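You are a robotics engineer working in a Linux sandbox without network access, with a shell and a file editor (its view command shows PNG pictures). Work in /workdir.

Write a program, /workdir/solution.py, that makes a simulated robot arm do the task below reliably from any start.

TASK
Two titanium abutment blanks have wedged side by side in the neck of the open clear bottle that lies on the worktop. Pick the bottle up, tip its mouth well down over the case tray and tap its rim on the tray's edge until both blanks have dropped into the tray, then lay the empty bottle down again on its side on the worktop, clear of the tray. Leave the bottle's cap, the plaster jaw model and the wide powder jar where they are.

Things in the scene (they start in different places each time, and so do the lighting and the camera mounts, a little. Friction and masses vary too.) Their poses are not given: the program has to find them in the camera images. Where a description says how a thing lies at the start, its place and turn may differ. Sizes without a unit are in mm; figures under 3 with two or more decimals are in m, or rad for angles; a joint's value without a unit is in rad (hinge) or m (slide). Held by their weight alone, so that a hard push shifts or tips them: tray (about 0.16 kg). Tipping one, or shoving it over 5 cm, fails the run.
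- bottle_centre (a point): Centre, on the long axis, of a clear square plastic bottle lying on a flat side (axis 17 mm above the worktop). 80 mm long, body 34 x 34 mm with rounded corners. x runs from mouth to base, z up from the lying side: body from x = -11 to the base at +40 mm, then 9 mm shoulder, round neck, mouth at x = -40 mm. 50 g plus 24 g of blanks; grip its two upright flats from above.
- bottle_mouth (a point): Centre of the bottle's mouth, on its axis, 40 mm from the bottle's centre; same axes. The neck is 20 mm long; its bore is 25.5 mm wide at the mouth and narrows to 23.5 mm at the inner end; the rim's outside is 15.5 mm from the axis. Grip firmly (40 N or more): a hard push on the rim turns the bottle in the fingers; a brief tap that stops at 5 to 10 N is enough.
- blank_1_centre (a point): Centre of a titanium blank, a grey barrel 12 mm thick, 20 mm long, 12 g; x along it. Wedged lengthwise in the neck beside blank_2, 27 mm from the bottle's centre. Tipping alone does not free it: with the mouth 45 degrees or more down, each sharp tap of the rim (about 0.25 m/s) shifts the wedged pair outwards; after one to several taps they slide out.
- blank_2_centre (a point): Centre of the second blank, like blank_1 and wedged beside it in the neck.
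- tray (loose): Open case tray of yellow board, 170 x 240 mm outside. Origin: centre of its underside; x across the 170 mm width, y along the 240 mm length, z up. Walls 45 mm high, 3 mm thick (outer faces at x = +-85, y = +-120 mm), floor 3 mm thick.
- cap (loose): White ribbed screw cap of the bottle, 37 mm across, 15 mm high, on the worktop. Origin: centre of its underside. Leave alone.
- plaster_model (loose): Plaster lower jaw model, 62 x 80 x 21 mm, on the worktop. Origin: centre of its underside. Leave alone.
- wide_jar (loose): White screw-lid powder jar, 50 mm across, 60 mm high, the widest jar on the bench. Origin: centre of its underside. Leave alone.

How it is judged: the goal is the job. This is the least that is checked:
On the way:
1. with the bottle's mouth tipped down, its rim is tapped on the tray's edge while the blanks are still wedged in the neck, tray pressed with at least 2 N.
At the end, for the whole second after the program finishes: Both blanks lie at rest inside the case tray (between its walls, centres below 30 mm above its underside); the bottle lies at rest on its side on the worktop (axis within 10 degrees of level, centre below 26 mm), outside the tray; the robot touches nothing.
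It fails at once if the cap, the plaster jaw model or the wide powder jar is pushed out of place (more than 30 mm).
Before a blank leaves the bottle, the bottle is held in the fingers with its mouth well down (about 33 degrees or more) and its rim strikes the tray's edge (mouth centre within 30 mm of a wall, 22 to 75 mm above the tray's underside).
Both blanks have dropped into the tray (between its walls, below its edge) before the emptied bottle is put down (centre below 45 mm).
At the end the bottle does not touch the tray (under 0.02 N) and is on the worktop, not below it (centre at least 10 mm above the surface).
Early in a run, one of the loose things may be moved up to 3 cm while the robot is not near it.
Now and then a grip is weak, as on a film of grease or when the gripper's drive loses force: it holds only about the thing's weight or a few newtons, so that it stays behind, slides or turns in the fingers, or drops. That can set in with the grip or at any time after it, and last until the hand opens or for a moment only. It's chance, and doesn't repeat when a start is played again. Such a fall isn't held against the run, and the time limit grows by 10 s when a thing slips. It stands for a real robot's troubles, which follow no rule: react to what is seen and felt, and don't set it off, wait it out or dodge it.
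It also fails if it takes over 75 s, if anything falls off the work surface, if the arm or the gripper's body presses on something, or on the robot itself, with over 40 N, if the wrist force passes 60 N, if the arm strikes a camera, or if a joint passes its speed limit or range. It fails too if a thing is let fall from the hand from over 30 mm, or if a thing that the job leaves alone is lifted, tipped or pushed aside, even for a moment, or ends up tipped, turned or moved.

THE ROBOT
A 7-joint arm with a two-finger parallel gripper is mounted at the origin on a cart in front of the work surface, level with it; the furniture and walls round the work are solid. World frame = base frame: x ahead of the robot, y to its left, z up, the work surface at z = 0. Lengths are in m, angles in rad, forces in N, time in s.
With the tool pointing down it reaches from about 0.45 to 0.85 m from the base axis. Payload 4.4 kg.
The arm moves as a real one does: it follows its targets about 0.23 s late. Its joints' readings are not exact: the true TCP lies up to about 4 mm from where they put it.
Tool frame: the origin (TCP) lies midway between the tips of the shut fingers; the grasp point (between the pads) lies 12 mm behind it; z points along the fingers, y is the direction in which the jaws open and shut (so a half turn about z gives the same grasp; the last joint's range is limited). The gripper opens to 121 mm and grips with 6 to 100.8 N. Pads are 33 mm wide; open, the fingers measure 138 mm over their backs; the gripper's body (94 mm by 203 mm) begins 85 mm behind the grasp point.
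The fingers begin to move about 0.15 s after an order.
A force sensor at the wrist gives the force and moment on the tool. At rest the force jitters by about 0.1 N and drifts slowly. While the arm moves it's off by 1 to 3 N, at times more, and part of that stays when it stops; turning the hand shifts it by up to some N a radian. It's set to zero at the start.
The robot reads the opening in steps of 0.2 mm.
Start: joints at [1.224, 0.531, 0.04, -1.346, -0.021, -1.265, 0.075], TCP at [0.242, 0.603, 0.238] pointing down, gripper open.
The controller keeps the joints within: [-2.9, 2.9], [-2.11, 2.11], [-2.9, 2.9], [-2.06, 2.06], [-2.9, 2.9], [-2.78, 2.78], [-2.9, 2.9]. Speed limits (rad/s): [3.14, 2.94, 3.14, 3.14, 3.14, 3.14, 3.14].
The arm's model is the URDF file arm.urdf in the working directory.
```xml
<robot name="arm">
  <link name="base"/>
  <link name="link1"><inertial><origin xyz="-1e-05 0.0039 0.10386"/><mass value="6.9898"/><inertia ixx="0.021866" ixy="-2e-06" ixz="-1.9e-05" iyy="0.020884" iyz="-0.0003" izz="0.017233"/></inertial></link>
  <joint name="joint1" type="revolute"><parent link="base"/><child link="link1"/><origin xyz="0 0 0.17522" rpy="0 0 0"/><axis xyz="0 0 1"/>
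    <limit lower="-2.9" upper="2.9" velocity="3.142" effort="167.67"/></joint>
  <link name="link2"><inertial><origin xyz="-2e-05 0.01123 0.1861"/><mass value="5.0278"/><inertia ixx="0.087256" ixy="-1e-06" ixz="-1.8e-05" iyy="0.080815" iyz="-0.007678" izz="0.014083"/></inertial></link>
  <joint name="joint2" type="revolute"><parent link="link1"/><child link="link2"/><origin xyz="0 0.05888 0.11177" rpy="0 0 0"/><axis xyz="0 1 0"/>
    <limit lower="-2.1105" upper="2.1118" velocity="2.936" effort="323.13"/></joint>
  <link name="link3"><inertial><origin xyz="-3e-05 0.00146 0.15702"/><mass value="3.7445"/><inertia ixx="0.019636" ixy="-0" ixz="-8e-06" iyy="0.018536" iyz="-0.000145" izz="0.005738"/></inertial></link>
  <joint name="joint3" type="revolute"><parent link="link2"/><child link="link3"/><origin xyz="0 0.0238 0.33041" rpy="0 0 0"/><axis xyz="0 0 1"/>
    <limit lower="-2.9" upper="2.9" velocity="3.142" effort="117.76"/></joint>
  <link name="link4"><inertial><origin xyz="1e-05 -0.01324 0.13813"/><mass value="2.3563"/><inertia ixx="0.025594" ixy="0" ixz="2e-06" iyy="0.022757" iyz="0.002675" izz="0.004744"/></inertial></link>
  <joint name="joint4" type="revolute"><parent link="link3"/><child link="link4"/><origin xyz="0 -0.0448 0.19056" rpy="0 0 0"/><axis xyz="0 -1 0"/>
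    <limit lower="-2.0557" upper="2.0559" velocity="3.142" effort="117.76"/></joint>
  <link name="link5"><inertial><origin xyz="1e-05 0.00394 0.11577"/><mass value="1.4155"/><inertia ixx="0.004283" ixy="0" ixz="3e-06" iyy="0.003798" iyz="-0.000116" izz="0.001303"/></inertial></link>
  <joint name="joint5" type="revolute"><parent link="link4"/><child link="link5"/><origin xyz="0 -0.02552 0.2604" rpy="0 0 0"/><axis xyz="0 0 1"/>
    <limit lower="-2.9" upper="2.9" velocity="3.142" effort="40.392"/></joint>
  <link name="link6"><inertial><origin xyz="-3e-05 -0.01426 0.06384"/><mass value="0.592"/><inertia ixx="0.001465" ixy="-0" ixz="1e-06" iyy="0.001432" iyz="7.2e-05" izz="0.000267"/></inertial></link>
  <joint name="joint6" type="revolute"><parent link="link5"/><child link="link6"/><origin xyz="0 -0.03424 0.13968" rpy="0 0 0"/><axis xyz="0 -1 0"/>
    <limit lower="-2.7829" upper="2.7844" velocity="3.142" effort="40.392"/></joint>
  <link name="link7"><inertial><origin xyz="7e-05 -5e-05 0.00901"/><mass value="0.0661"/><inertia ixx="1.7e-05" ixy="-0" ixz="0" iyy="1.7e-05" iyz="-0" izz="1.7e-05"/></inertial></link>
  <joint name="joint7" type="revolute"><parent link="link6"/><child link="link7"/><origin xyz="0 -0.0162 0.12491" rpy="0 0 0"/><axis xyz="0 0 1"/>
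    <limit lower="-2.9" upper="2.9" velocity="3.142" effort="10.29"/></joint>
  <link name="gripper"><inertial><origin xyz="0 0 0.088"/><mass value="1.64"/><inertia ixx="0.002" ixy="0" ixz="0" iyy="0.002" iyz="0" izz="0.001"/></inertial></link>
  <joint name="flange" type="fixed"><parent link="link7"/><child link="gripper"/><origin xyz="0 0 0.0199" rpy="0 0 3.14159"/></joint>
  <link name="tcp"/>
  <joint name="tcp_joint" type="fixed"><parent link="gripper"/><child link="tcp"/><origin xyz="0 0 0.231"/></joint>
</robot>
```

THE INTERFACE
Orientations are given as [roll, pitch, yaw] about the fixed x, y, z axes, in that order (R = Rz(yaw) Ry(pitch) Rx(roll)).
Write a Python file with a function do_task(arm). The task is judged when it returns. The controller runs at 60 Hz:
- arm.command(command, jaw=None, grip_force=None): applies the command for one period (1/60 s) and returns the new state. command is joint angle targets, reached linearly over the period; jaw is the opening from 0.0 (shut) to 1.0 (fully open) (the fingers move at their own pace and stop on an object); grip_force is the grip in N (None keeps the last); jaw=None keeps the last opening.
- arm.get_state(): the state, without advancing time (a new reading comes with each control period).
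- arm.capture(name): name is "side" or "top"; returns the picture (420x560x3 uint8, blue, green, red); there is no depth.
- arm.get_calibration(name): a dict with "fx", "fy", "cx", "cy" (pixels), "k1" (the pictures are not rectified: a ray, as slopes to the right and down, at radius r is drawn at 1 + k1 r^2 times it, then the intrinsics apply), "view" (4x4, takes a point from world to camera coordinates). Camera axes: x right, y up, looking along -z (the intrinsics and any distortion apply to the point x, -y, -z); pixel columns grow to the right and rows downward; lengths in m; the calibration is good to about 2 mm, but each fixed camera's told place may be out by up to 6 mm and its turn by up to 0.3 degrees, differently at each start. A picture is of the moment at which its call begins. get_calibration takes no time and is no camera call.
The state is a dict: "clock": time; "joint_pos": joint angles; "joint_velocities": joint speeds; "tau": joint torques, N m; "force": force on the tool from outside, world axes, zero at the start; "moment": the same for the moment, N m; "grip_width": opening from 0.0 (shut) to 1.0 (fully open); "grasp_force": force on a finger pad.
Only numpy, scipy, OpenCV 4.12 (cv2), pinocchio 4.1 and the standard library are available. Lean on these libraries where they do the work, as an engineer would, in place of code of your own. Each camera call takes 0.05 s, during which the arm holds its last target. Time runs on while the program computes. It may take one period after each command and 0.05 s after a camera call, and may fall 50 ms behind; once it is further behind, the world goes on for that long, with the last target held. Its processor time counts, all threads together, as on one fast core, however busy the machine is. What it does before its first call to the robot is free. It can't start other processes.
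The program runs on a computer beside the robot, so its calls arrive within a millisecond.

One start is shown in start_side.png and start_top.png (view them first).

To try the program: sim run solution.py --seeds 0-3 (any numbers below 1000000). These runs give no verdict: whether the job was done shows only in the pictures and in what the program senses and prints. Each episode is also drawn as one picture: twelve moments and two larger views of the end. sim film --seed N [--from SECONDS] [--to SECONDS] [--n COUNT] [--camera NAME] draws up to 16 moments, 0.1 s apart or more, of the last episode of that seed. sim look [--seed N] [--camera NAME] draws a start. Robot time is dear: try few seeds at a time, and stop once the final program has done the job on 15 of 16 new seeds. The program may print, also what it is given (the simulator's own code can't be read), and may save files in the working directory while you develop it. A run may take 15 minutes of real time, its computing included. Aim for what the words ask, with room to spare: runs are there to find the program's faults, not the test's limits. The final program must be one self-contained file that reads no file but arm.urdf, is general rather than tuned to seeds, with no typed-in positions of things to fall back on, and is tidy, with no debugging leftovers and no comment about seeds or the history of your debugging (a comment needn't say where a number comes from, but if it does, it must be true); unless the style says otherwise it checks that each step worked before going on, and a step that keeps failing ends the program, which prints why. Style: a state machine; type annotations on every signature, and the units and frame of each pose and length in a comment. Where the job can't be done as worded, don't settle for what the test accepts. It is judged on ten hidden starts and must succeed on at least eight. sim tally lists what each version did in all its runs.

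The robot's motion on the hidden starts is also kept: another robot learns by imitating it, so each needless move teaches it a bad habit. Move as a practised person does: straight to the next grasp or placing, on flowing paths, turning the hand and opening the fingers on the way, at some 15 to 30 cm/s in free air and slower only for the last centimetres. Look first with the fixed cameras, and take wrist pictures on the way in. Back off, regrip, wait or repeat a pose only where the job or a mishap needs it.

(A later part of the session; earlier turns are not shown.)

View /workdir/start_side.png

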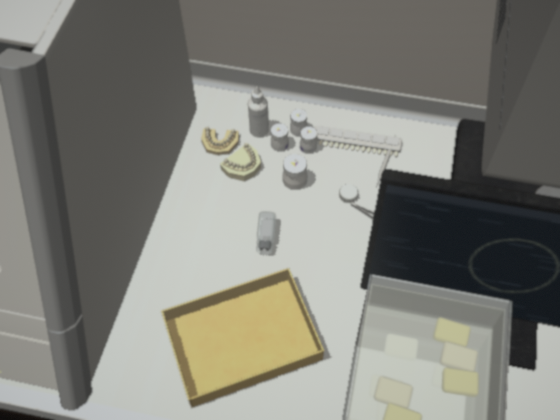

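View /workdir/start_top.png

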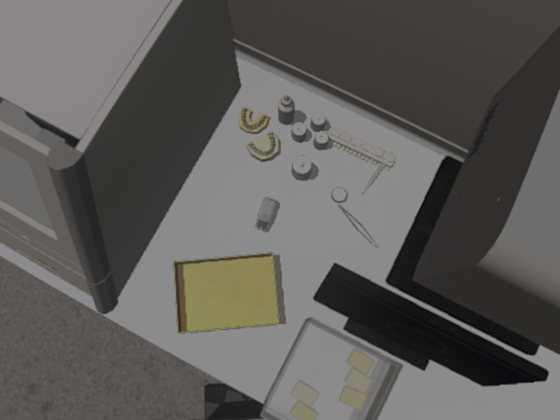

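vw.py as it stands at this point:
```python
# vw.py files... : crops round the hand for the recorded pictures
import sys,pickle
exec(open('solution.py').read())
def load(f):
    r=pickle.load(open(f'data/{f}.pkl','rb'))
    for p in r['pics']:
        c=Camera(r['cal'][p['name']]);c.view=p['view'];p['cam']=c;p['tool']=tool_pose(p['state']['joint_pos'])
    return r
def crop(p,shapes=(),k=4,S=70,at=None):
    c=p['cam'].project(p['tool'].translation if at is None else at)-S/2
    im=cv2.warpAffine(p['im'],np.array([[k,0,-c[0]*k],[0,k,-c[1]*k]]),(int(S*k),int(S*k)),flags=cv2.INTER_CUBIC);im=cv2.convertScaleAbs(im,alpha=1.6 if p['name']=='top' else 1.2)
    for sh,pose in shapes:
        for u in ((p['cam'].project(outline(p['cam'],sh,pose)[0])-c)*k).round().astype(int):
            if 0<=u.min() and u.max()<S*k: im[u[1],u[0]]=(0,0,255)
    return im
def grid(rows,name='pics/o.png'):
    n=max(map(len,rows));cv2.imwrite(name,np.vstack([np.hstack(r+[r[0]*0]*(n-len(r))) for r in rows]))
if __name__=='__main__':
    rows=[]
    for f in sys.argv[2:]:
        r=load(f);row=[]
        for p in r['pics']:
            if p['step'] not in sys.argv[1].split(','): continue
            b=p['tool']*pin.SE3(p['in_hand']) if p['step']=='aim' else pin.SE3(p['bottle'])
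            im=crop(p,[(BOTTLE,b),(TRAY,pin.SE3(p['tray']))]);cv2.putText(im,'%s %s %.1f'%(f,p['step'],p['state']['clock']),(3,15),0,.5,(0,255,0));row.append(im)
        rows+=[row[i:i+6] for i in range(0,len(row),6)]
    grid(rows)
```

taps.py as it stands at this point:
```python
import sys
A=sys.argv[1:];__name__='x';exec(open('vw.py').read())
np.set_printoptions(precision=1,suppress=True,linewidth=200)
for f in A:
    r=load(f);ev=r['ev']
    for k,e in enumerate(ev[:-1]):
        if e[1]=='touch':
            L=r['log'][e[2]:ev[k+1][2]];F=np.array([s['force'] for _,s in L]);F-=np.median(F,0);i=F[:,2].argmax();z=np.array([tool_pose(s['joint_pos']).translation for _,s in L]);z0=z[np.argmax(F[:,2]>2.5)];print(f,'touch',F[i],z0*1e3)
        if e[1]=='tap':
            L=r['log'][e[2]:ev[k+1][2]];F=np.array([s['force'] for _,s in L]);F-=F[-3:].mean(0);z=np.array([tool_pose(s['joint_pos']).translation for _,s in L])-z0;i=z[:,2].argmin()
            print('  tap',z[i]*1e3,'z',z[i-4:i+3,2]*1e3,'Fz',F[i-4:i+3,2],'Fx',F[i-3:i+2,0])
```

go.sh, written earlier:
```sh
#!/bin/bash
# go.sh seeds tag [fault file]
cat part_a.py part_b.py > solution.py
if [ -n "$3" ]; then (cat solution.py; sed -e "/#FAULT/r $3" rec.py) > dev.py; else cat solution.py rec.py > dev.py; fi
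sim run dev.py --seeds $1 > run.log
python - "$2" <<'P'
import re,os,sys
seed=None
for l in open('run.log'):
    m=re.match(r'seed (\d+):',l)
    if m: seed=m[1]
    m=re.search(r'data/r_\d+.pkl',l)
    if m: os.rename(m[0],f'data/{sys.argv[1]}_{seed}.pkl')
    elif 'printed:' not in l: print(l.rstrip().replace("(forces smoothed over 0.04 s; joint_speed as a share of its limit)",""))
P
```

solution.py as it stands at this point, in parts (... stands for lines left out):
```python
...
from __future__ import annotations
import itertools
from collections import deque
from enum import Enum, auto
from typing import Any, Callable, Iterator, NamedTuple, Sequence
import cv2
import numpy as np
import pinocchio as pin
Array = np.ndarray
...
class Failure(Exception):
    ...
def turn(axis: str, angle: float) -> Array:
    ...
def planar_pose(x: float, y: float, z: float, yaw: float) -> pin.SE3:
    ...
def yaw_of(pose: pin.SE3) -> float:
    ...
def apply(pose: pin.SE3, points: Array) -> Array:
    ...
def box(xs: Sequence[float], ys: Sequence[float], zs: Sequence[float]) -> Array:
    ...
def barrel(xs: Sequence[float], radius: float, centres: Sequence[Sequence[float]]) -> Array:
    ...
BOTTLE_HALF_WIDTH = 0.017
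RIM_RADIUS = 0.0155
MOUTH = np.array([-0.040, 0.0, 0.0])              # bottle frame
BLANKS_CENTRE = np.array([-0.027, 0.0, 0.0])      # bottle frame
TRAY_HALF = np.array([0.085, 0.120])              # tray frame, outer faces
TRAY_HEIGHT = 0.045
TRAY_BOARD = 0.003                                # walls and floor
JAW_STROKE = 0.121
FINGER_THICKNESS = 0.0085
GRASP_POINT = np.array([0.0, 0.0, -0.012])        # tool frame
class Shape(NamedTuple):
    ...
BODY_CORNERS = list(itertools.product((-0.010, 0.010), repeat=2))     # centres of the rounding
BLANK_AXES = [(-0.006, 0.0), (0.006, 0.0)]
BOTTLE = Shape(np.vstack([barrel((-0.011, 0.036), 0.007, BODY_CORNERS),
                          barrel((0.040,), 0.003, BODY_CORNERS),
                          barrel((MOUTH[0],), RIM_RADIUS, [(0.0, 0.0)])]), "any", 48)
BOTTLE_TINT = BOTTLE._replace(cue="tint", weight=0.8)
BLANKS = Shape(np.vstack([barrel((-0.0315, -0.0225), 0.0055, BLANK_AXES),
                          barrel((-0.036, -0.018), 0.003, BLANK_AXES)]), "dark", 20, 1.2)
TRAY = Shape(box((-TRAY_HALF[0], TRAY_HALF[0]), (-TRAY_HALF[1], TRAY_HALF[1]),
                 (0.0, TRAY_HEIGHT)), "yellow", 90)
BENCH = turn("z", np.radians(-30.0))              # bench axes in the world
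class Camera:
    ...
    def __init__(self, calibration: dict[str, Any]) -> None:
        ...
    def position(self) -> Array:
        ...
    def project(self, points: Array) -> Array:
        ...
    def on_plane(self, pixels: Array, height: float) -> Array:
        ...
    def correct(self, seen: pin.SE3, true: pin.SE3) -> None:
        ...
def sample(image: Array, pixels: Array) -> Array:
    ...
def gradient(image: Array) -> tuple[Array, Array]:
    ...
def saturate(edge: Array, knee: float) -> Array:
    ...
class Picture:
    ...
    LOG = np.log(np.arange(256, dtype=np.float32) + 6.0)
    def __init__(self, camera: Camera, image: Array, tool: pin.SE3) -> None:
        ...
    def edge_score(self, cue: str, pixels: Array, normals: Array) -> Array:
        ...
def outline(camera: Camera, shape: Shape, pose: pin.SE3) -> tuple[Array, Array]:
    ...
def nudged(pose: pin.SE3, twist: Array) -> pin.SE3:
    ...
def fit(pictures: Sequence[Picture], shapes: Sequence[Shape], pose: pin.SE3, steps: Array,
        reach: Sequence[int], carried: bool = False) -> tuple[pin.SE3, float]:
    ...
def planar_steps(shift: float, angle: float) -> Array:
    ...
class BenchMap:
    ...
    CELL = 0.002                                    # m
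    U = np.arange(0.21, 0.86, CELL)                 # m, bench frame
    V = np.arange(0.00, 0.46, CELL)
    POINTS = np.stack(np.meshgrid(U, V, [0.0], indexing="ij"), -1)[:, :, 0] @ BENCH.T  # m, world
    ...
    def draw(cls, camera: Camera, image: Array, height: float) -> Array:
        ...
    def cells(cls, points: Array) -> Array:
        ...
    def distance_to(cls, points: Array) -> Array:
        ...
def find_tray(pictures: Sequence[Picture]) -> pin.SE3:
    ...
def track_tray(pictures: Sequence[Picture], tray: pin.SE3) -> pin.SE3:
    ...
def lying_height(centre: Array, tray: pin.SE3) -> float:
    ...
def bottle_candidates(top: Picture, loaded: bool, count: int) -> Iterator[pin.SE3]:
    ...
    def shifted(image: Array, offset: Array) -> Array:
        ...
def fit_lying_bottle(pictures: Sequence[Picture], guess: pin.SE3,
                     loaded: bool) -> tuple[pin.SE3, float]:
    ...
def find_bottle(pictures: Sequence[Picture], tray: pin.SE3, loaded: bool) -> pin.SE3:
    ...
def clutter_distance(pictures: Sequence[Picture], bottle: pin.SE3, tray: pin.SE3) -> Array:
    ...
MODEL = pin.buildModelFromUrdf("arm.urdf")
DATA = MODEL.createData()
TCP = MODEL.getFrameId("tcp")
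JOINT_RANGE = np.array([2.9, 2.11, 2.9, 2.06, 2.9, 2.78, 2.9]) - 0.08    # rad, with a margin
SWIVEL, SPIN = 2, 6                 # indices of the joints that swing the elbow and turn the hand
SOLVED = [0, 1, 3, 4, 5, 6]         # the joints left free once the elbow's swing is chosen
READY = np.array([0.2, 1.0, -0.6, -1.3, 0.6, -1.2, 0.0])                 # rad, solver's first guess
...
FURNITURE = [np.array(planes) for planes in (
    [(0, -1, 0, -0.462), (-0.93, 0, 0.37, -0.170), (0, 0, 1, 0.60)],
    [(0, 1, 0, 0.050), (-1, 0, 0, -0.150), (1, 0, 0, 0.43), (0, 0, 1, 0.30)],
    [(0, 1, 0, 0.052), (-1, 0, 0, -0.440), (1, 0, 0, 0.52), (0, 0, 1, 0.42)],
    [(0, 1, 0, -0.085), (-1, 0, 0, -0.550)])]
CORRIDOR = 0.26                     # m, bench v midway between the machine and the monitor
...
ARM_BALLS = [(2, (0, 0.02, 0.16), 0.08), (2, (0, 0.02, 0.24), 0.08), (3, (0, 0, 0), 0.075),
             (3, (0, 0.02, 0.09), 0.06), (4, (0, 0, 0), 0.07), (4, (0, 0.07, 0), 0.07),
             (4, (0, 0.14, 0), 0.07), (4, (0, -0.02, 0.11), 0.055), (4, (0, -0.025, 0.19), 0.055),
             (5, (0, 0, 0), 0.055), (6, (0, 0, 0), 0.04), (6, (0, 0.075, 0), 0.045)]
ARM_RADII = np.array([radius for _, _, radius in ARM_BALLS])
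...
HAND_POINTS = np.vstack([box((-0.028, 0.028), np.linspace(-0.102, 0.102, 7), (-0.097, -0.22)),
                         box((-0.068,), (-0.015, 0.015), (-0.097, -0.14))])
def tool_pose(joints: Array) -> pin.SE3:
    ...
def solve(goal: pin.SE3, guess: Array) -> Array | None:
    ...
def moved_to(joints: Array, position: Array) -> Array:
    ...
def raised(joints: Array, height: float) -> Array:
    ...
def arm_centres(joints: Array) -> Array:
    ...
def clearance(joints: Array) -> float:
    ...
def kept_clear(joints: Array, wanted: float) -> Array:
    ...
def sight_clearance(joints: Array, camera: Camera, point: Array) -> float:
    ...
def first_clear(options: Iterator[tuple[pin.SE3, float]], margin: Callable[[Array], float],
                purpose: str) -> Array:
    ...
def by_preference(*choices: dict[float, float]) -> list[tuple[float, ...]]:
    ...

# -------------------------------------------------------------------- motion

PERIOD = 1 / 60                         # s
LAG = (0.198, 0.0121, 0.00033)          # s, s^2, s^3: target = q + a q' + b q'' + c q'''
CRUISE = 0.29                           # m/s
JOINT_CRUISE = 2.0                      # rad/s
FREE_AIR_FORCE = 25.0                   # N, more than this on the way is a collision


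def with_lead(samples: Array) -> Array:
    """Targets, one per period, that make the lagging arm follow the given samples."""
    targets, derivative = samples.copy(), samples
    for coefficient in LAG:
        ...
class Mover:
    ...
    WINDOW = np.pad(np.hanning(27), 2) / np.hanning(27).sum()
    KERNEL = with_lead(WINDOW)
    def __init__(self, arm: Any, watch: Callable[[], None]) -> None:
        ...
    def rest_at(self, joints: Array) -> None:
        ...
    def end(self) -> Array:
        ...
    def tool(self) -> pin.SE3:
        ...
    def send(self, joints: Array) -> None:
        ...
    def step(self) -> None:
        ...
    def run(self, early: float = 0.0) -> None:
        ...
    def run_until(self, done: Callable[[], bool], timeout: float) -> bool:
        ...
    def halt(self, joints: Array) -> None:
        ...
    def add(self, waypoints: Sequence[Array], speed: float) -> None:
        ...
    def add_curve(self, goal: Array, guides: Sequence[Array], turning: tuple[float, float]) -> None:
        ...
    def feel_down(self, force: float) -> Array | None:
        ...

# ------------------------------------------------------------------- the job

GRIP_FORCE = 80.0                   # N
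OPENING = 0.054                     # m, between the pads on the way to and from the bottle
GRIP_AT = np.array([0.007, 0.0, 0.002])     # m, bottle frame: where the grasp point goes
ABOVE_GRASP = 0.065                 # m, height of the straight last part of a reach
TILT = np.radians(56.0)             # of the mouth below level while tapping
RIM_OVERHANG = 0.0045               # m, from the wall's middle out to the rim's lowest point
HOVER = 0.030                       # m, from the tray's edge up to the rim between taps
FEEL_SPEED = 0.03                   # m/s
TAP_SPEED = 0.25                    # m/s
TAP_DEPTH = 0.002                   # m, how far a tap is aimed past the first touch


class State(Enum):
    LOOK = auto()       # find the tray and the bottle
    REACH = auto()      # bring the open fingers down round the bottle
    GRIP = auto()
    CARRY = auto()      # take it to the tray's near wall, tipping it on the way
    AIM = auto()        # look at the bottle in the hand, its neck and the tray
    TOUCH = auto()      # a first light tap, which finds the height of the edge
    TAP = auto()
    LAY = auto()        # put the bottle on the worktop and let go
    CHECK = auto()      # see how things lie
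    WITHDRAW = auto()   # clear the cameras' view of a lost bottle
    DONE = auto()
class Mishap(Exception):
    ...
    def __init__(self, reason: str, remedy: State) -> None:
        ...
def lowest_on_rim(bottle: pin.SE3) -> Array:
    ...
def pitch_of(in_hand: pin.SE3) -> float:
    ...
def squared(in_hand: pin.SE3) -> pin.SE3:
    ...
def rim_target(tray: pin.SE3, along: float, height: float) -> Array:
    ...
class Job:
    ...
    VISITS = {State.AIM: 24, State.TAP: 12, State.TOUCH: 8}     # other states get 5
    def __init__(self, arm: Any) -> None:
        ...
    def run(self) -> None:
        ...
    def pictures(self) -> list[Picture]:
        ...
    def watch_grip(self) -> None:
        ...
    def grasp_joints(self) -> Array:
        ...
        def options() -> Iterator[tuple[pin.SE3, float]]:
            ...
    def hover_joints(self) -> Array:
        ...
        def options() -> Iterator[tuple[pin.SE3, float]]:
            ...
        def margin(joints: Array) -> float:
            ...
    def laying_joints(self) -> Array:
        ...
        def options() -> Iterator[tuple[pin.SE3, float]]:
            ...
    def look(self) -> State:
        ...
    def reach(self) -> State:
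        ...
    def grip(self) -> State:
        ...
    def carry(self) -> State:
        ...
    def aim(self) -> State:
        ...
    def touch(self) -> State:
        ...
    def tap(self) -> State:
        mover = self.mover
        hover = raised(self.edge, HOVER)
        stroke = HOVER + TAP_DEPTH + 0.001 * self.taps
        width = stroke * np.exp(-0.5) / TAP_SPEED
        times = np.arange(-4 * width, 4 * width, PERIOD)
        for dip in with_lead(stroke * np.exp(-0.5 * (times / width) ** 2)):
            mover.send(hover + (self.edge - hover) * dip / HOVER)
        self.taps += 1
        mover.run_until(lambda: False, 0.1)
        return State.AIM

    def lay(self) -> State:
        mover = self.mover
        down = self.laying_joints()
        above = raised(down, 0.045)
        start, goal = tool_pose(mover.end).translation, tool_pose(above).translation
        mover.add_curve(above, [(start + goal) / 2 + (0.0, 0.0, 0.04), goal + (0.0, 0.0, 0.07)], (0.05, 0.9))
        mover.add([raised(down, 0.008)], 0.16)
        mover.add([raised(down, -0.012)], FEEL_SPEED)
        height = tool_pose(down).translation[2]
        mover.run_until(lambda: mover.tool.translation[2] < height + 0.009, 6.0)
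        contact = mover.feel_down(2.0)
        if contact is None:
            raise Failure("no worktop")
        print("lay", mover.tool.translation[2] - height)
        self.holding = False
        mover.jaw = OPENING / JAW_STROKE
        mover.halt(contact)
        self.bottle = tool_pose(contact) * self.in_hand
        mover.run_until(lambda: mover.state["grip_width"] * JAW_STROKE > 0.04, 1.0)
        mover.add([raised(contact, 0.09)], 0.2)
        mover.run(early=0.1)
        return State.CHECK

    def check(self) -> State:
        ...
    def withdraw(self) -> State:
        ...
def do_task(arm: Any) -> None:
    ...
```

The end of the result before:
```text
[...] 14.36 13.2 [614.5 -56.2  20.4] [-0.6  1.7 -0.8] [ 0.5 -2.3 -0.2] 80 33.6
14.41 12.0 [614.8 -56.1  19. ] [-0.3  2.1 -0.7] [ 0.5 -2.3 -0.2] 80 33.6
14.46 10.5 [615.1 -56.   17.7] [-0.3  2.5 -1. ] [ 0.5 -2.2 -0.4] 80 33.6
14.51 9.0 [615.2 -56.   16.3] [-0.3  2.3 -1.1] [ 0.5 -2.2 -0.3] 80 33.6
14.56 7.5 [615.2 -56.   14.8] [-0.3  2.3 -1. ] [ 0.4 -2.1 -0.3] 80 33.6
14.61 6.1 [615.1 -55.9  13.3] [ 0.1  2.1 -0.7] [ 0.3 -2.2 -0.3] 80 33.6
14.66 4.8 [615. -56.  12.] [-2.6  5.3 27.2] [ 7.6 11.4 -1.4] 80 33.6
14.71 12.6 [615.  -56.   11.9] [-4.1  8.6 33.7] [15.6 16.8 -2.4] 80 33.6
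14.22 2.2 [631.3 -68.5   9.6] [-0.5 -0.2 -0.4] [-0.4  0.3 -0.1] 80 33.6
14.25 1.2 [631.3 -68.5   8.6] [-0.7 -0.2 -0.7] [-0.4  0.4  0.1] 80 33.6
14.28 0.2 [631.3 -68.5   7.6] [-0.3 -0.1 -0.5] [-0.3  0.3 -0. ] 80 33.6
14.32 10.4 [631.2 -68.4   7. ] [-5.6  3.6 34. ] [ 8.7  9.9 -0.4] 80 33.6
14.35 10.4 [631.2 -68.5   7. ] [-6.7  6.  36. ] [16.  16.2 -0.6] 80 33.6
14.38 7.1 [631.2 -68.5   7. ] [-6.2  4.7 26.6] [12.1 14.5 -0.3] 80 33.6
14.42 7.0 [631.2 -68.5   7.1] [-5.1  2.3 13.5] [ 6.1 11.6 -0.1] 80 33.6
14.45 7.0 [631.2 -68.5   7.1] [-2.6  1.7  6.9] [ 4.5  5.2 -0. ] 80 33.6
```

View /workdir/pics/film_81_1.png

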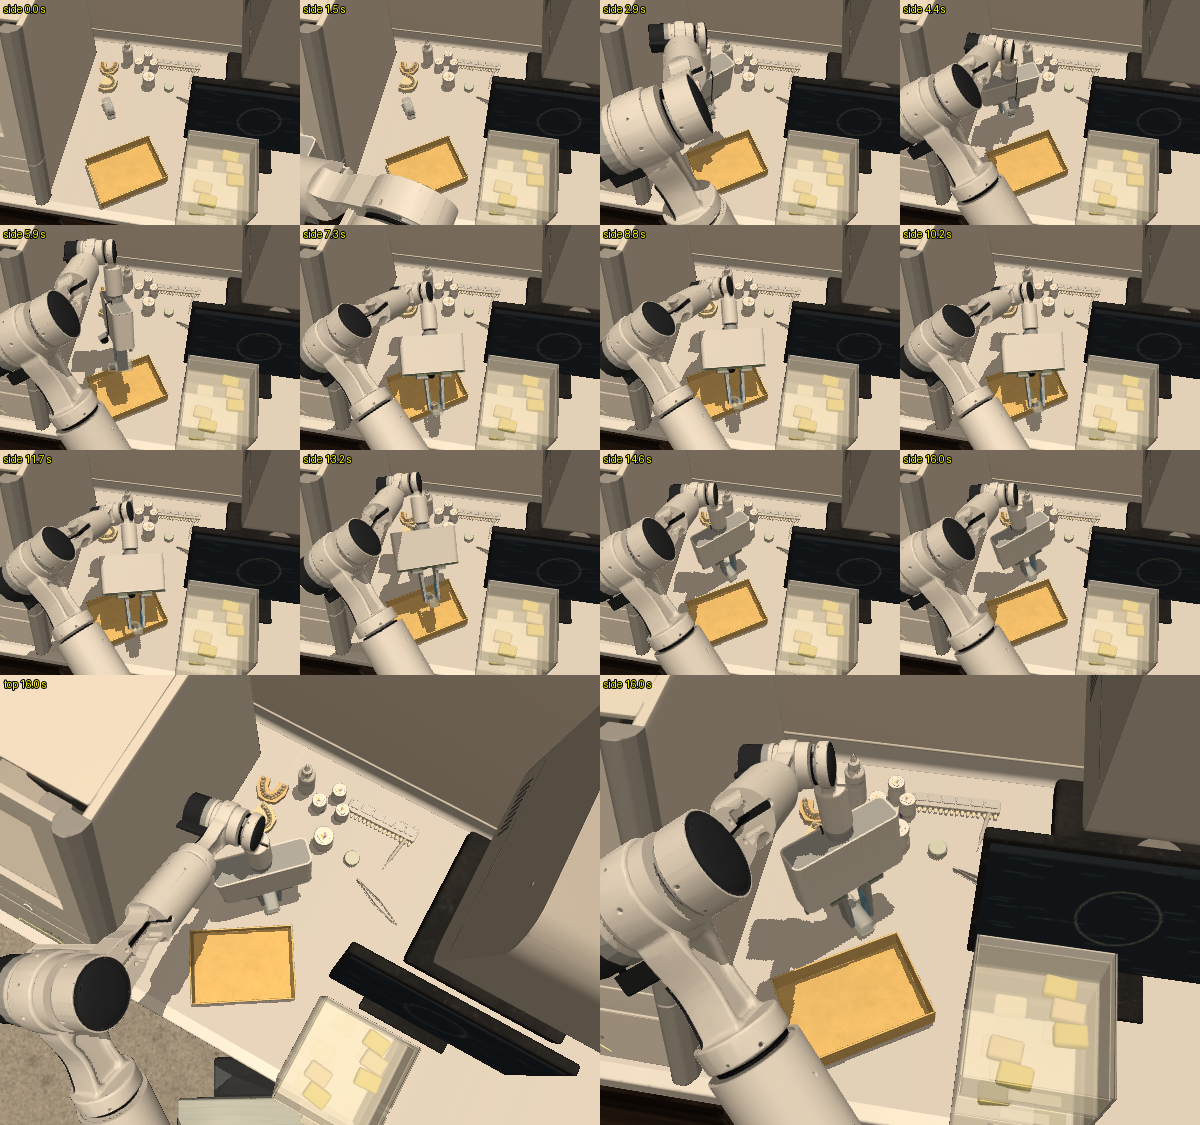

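```bash
cd /workdir; python - <<'E'
s=open('part_b.py').read()
s=s.replace("np.radians(56.0)","np.radians(64.0)").replace("TAP_SPEED = 0.25","TAP_SPEED = 0.32").replace("TAP_DEPTH = 0.002 ","TAP_DEPTH = 0.003 ").replace("0.001 * self.taps","0.0007 * self.taps").replace("RIM_OVERHANG = 0.0045","RIM_OVERHANG = 0.0035")
s=s.replace('''        mover.add([raised(down, 0.008)], 0.16)
        mover.add([raised(down, -0.012)], FEEL_SPEED)''','''        mover.add([raised(down, 0.005)], 0.16)
        mover.add([raised(down, -0.012)], 0.018)''').replace('''        contact = mover.feel_down(2.0)
''','''        mover.grip_force = 12.0
        contact = mover.feel_down(2.0)
''').replace("FREE_AIR_FORCE = 25.0","FREE_AIR_FORCE = 45.0")
open('part_b.py','w').write(s)
E
./go.sh 1-4 c; python vw.py aim c_1 c_2 c_3 c_4;python taps.py c_1 c_2 c_3 c_4
```

View /workdir/pics/o.png

```text
seed 1: ran (16.75 s, 0.27 s of it while the program computed)
  peaks : {'wrist_N': 12.5, 'joint_speed': 0.64}
    aim 0.4848953336477279 [ 0.0059 -0.001  -0.0057  0.      0.     -0.    ]
    touch [-4.01368182e-05  1.65744257e-04 -4.14784088e-03]
    lay -0.0056919383477142815
    look@0.0 reach@0.1 grip@4.3 carry@4.6 aim@6.8 touch@6.9 tap@8.2 aim@8.8 tap@8.9 aim@9.6 tap@9.7 aim@10.4 tap@10.4 aim@11.1 tap@11.2 aim@11.9 lay@12.0 check@15.3
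    stalls [(0.1, 0.27), (4.6, 0.08)]
seed 2: ran (16.23 s, 0.2 s of it while the program computed)
  peaks : {'wrist_N': 18.38, 'joint_speed': 0.63}
    aim 0.4827162691138007 [-0.0012 -0.006  -0.0013 -0.     -0.     -0.    ]
    touch [-1.84508261e-05  1.17397095e-04 -2.87188962e-03]
    lay -0.0007500459097028456
    look@0.0 reach@0.1 grip@4.5 carry@4.8 aim@6.8 touch@6.8 tap@8.0 aim@8.6 tap@8.7 aim@9.3 tap@9.4 aim@10.1 tap@10.2 aim@10.9 tap@11.0 aim@11.7 lay@11.8 check@14.8
    stalls [(0.1, 0.27)]
seed 3: ran (16.23 s, 0.2 s of it while the program computed)
  peaks : {'wrist_N': 14.9, 'joint_speed': 0.64}
    aim 0.5002199926159598 [-0.0022  0.0042 -0.003  -0.     -0.      0.    ]
    touch [-1.22778091e-05  1.30338283e-04 -3.87826703e-03]
    lay -0.0036339824474042604
    look@0.0 reach@0.1 grip@4.3 carry@4.7 aim@6.5 touch@6.6 tap@7.8 aim@8.4 tap@8.5 aim@9.2 tap@9.3 aim@9.9 tap@10.0 aim@10.7 tap@10.8 aim@11.5 lay@11.6 check@14.8
    stalls [(0.1, 0.27)]
seed 4: ran (17.0 s, 0.2 s of it while the program computed)
  peaks : {'wrist_N': 19.2, 'joint_speed': 0.64}
    aim 0.4792805964296514 [ 0.0093  0.001  -0.0075 -0.      0.     -0.    ]
    touch [-1.40493946e-07  5.72323052e-05 -3.78857968e-03]
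    lay -0.0074880908755916575
    look@0.0 reach@0.1 grip@4.6 carry@4.9 aim@7.0 touch@7.1 tap@8.4 aim@9.0 tap@9.1 aim@9.8 tap@9.8 aim@10.5 tap@10.6 aim@11.3 tap@11.4 aim@12.1 lay@12.2 check@15.6
    stalls [(0.1, 0.27)]
seed 1 drawn, picture: /workdir/pics/film_85_1.png
seed 2 drawn, picture: /workdir/pics/film_85_2.png
seed 3 drawn, picture: /workdir/pics/film_85_3.png
seed 4 drawn, picture: /workdir/pics/film_85_4.png
4 run
c_1 touch [ 0.1  0.3 10. ] [356.5 -19.9  86.1]
  tap [-0.5  0.2 -0.6] z [12.4  7.6  2.9 -0.1 -0.6 -0.2  1.2] Fz [  4.1  -0.4  -5.7  13.4   2.7  -7.2 -11.3] Fx [ 1.8  2.3  6.5 -3.4 -5.1]
  tap [-1.7  0.4 -0.8] z [10.   4.9  0.7 -0.7 -0.8  0.3  2.9] Fz [  1.9  -2.7  -7.3  15.1  -9.5 -10.9  -9. ] Fx [ 2.3  2.4 -8.2  3.5 -1.6]
  tap [-1.6  0.4 -1. ] z [10.8  5.7  1.1 -0.7 -1.  -0.6  1.3] Fz [ 0.8 -2.9 -6.7 24.9 -7.5 -9.3 -9.4] Fx [ 1.9  2.5 -4.1  3.9 -2.9]
  tap [-1.5  0.4 -1.2] z [11.6  6.4  1.6 -0.6 -1.2 -1.2 -0.1] Fz [ 2.2 -2.2 -5.8 33.6 -2.1 -8.5 -9.9] Fx [ 1.4  0.5  2.5  1.7 -5. ]
  tap [-2.3  0.3 -1.7] z [ 7.2  2.3 -0.6 -1.4 -1.7 -1.1  0.9] Fz [ -0.9  -4.4  36.1   2.   -7.6 -11.4 -10.4] Fx [ 1.7  4.6 -0.6 -5.3 -0.4]
c_2 touch [-1.7  0.7  9.6] [374.5  62.4  87.7]
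  tap [-0.1  0.5 -0.5] z [12.6  7.8  3.2 -0.3 -0.5  0.1  1.7] Fz [ 5.   0.6 -4.2  1.3 14.6 -9.4 -9.6] Fx [ 0.1  0.9 18.8 -1.2 -2.4]
  tap [-0.4  0.6 -0.6] z [15.   9.9  4.9  0.6 -0.6 -0.2  0.8] Fz [  3.7   0.2  -3.1  -7.5  36.9  -6.2 -10.7] Fx [ 0.2  0.6 -0.4  5.5  0.5]
  tap [-0.3  0.6 -0.6] z [15.8 10.8  5.7  1.1 -0.6 -0.4  0.2] Fz [  5.3   2.4  -2.8  -7.2  47.2   1.8 -10.6] Fx [ 1.9  1.8  1.9 11.7 -0.8]
  tap [-1.5  1.1 -0.9] z [11.5  6.4  1.6 -0.9 -0.9 -0.5  0.6] Fz [  2.3  -0.6  -5.6  45.9  11.5 -10.4  -8.7] Fx [ 0.9  2.3 14.2  1.9 -4.7]
  tap [-0.8  0.1 -5. ] z [ 7.2  2.2 -1.8 -4.3 -5.  -3.7 -0.7] Fz [ -0.6  -3.7  -5.1 -10.9 -12.6 -11.9  -9.5] Fx [-0.4  3.1 -0.1 -0.9 -1.3]
c_3 touch [-0.3 -0.1  2.5] [375.8 -44.2  89.5]
  tap [-0.   0.  -2.3] z [12.6  7.8  3.1 -0.5 -2.3 -2.3 -0.2] Fz [  4.2   0.6  -4.5  -9.   -9.5 -13.1 -11.4] Fx [ 1.4  2.   2.4 -0.2  0.1]
  tap [-1.2  0.4 -2.8] z [ 9.8  4.8  0.6 -2.1 -2.8 -1.5  1.7] Fz [  0.8  -3.6  -7.4 -11.6 -11.  -11.9 -10. ] Fx [ 1.2  0.5 -0.5 -1.8 -0.2]
  tap [-1.   0.4 -3.4] z [10.6  5.5  1.  -2.2 -3.4 -2.7 -0.1] Fz [  2.6  -1.   -5.3  -9.9  -9.3 -12.1 -10.3] Fx [ 1.8  1.   0.6 -0.8 -0.4]
  tap [-0.9  0.4 -3.9] z [11.5  6.3  1.6 -2.1 -3.9 -3.8 -1.9] Fz [  3.   -0.7  -5.3  -9.4  -8.7 -12.9 -11.7] Fx [ 0.3  0.8 -0.2 -0.6 -0.2]
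  tap [-1.4  0.4 -4.7] z [ 7.   2.1 -1.9 -4.2 -4.7 -3.4 -0.3] Fz [ -0.5  -5.   -8.9 -10.2 -11.2 -11.5  -8.9] Fx [ 2.1  1.8  0.5 -0.7  0.1]
c_4 touch [-0.2  0.6  9.5] [392.8  16.1  81.2]
  tap [-0.7  0.1 -0.7] z [12.6  7.8  3.1 -0.2 -0.7 -0.3  1.2] Fz [  3.9  -0.8  -5.    1.8   5.   -8.7 -11.5] Fx [ 0.4  1.7 10.6 -3.  -3.7]
  tap [-1.   0.4 -0.8] z [15.1 10.   4.9  0.7 -0.8 -0.7  0.5] Fz [  4.8   1.3  -3.5  -8.2  20.3  -8.8 -10.7] Fx [ 1.2  1.   1.7 -3.9  2.9]
  tap [-2.   0.5 -0.9] z [10.8  5.6  1.1 -0.8 -0.9 -0.3  1.5] Fz [ 2.3 -2.2 -5.9 30.2 -2.3 -8.6 -9. ] Fx [ 0.9  2.  -0.8  3.8 -4. ]
  tap [-2.   0.6 -1. ] z [11.6  6.4  1.7 -0.7 -1.  -0.8  0.3] Fz [ 2.5 -2.1 -5.4 36.7  5.9 -8.2 -9.8] Fx [ 1.3  2.1  2.8  3.5 -4.6]
  tap [-2.9  0.6 -1.1] z [ 7.2  2.3 -0.7 -1.  -1.1 -0.6  1.2] Fz [ -0.4  -5.2  37.2  12.9  -7.  -10.9  -9.4] Fx [ 1.6  4.9  1.7 -5.7 -0.3]
```

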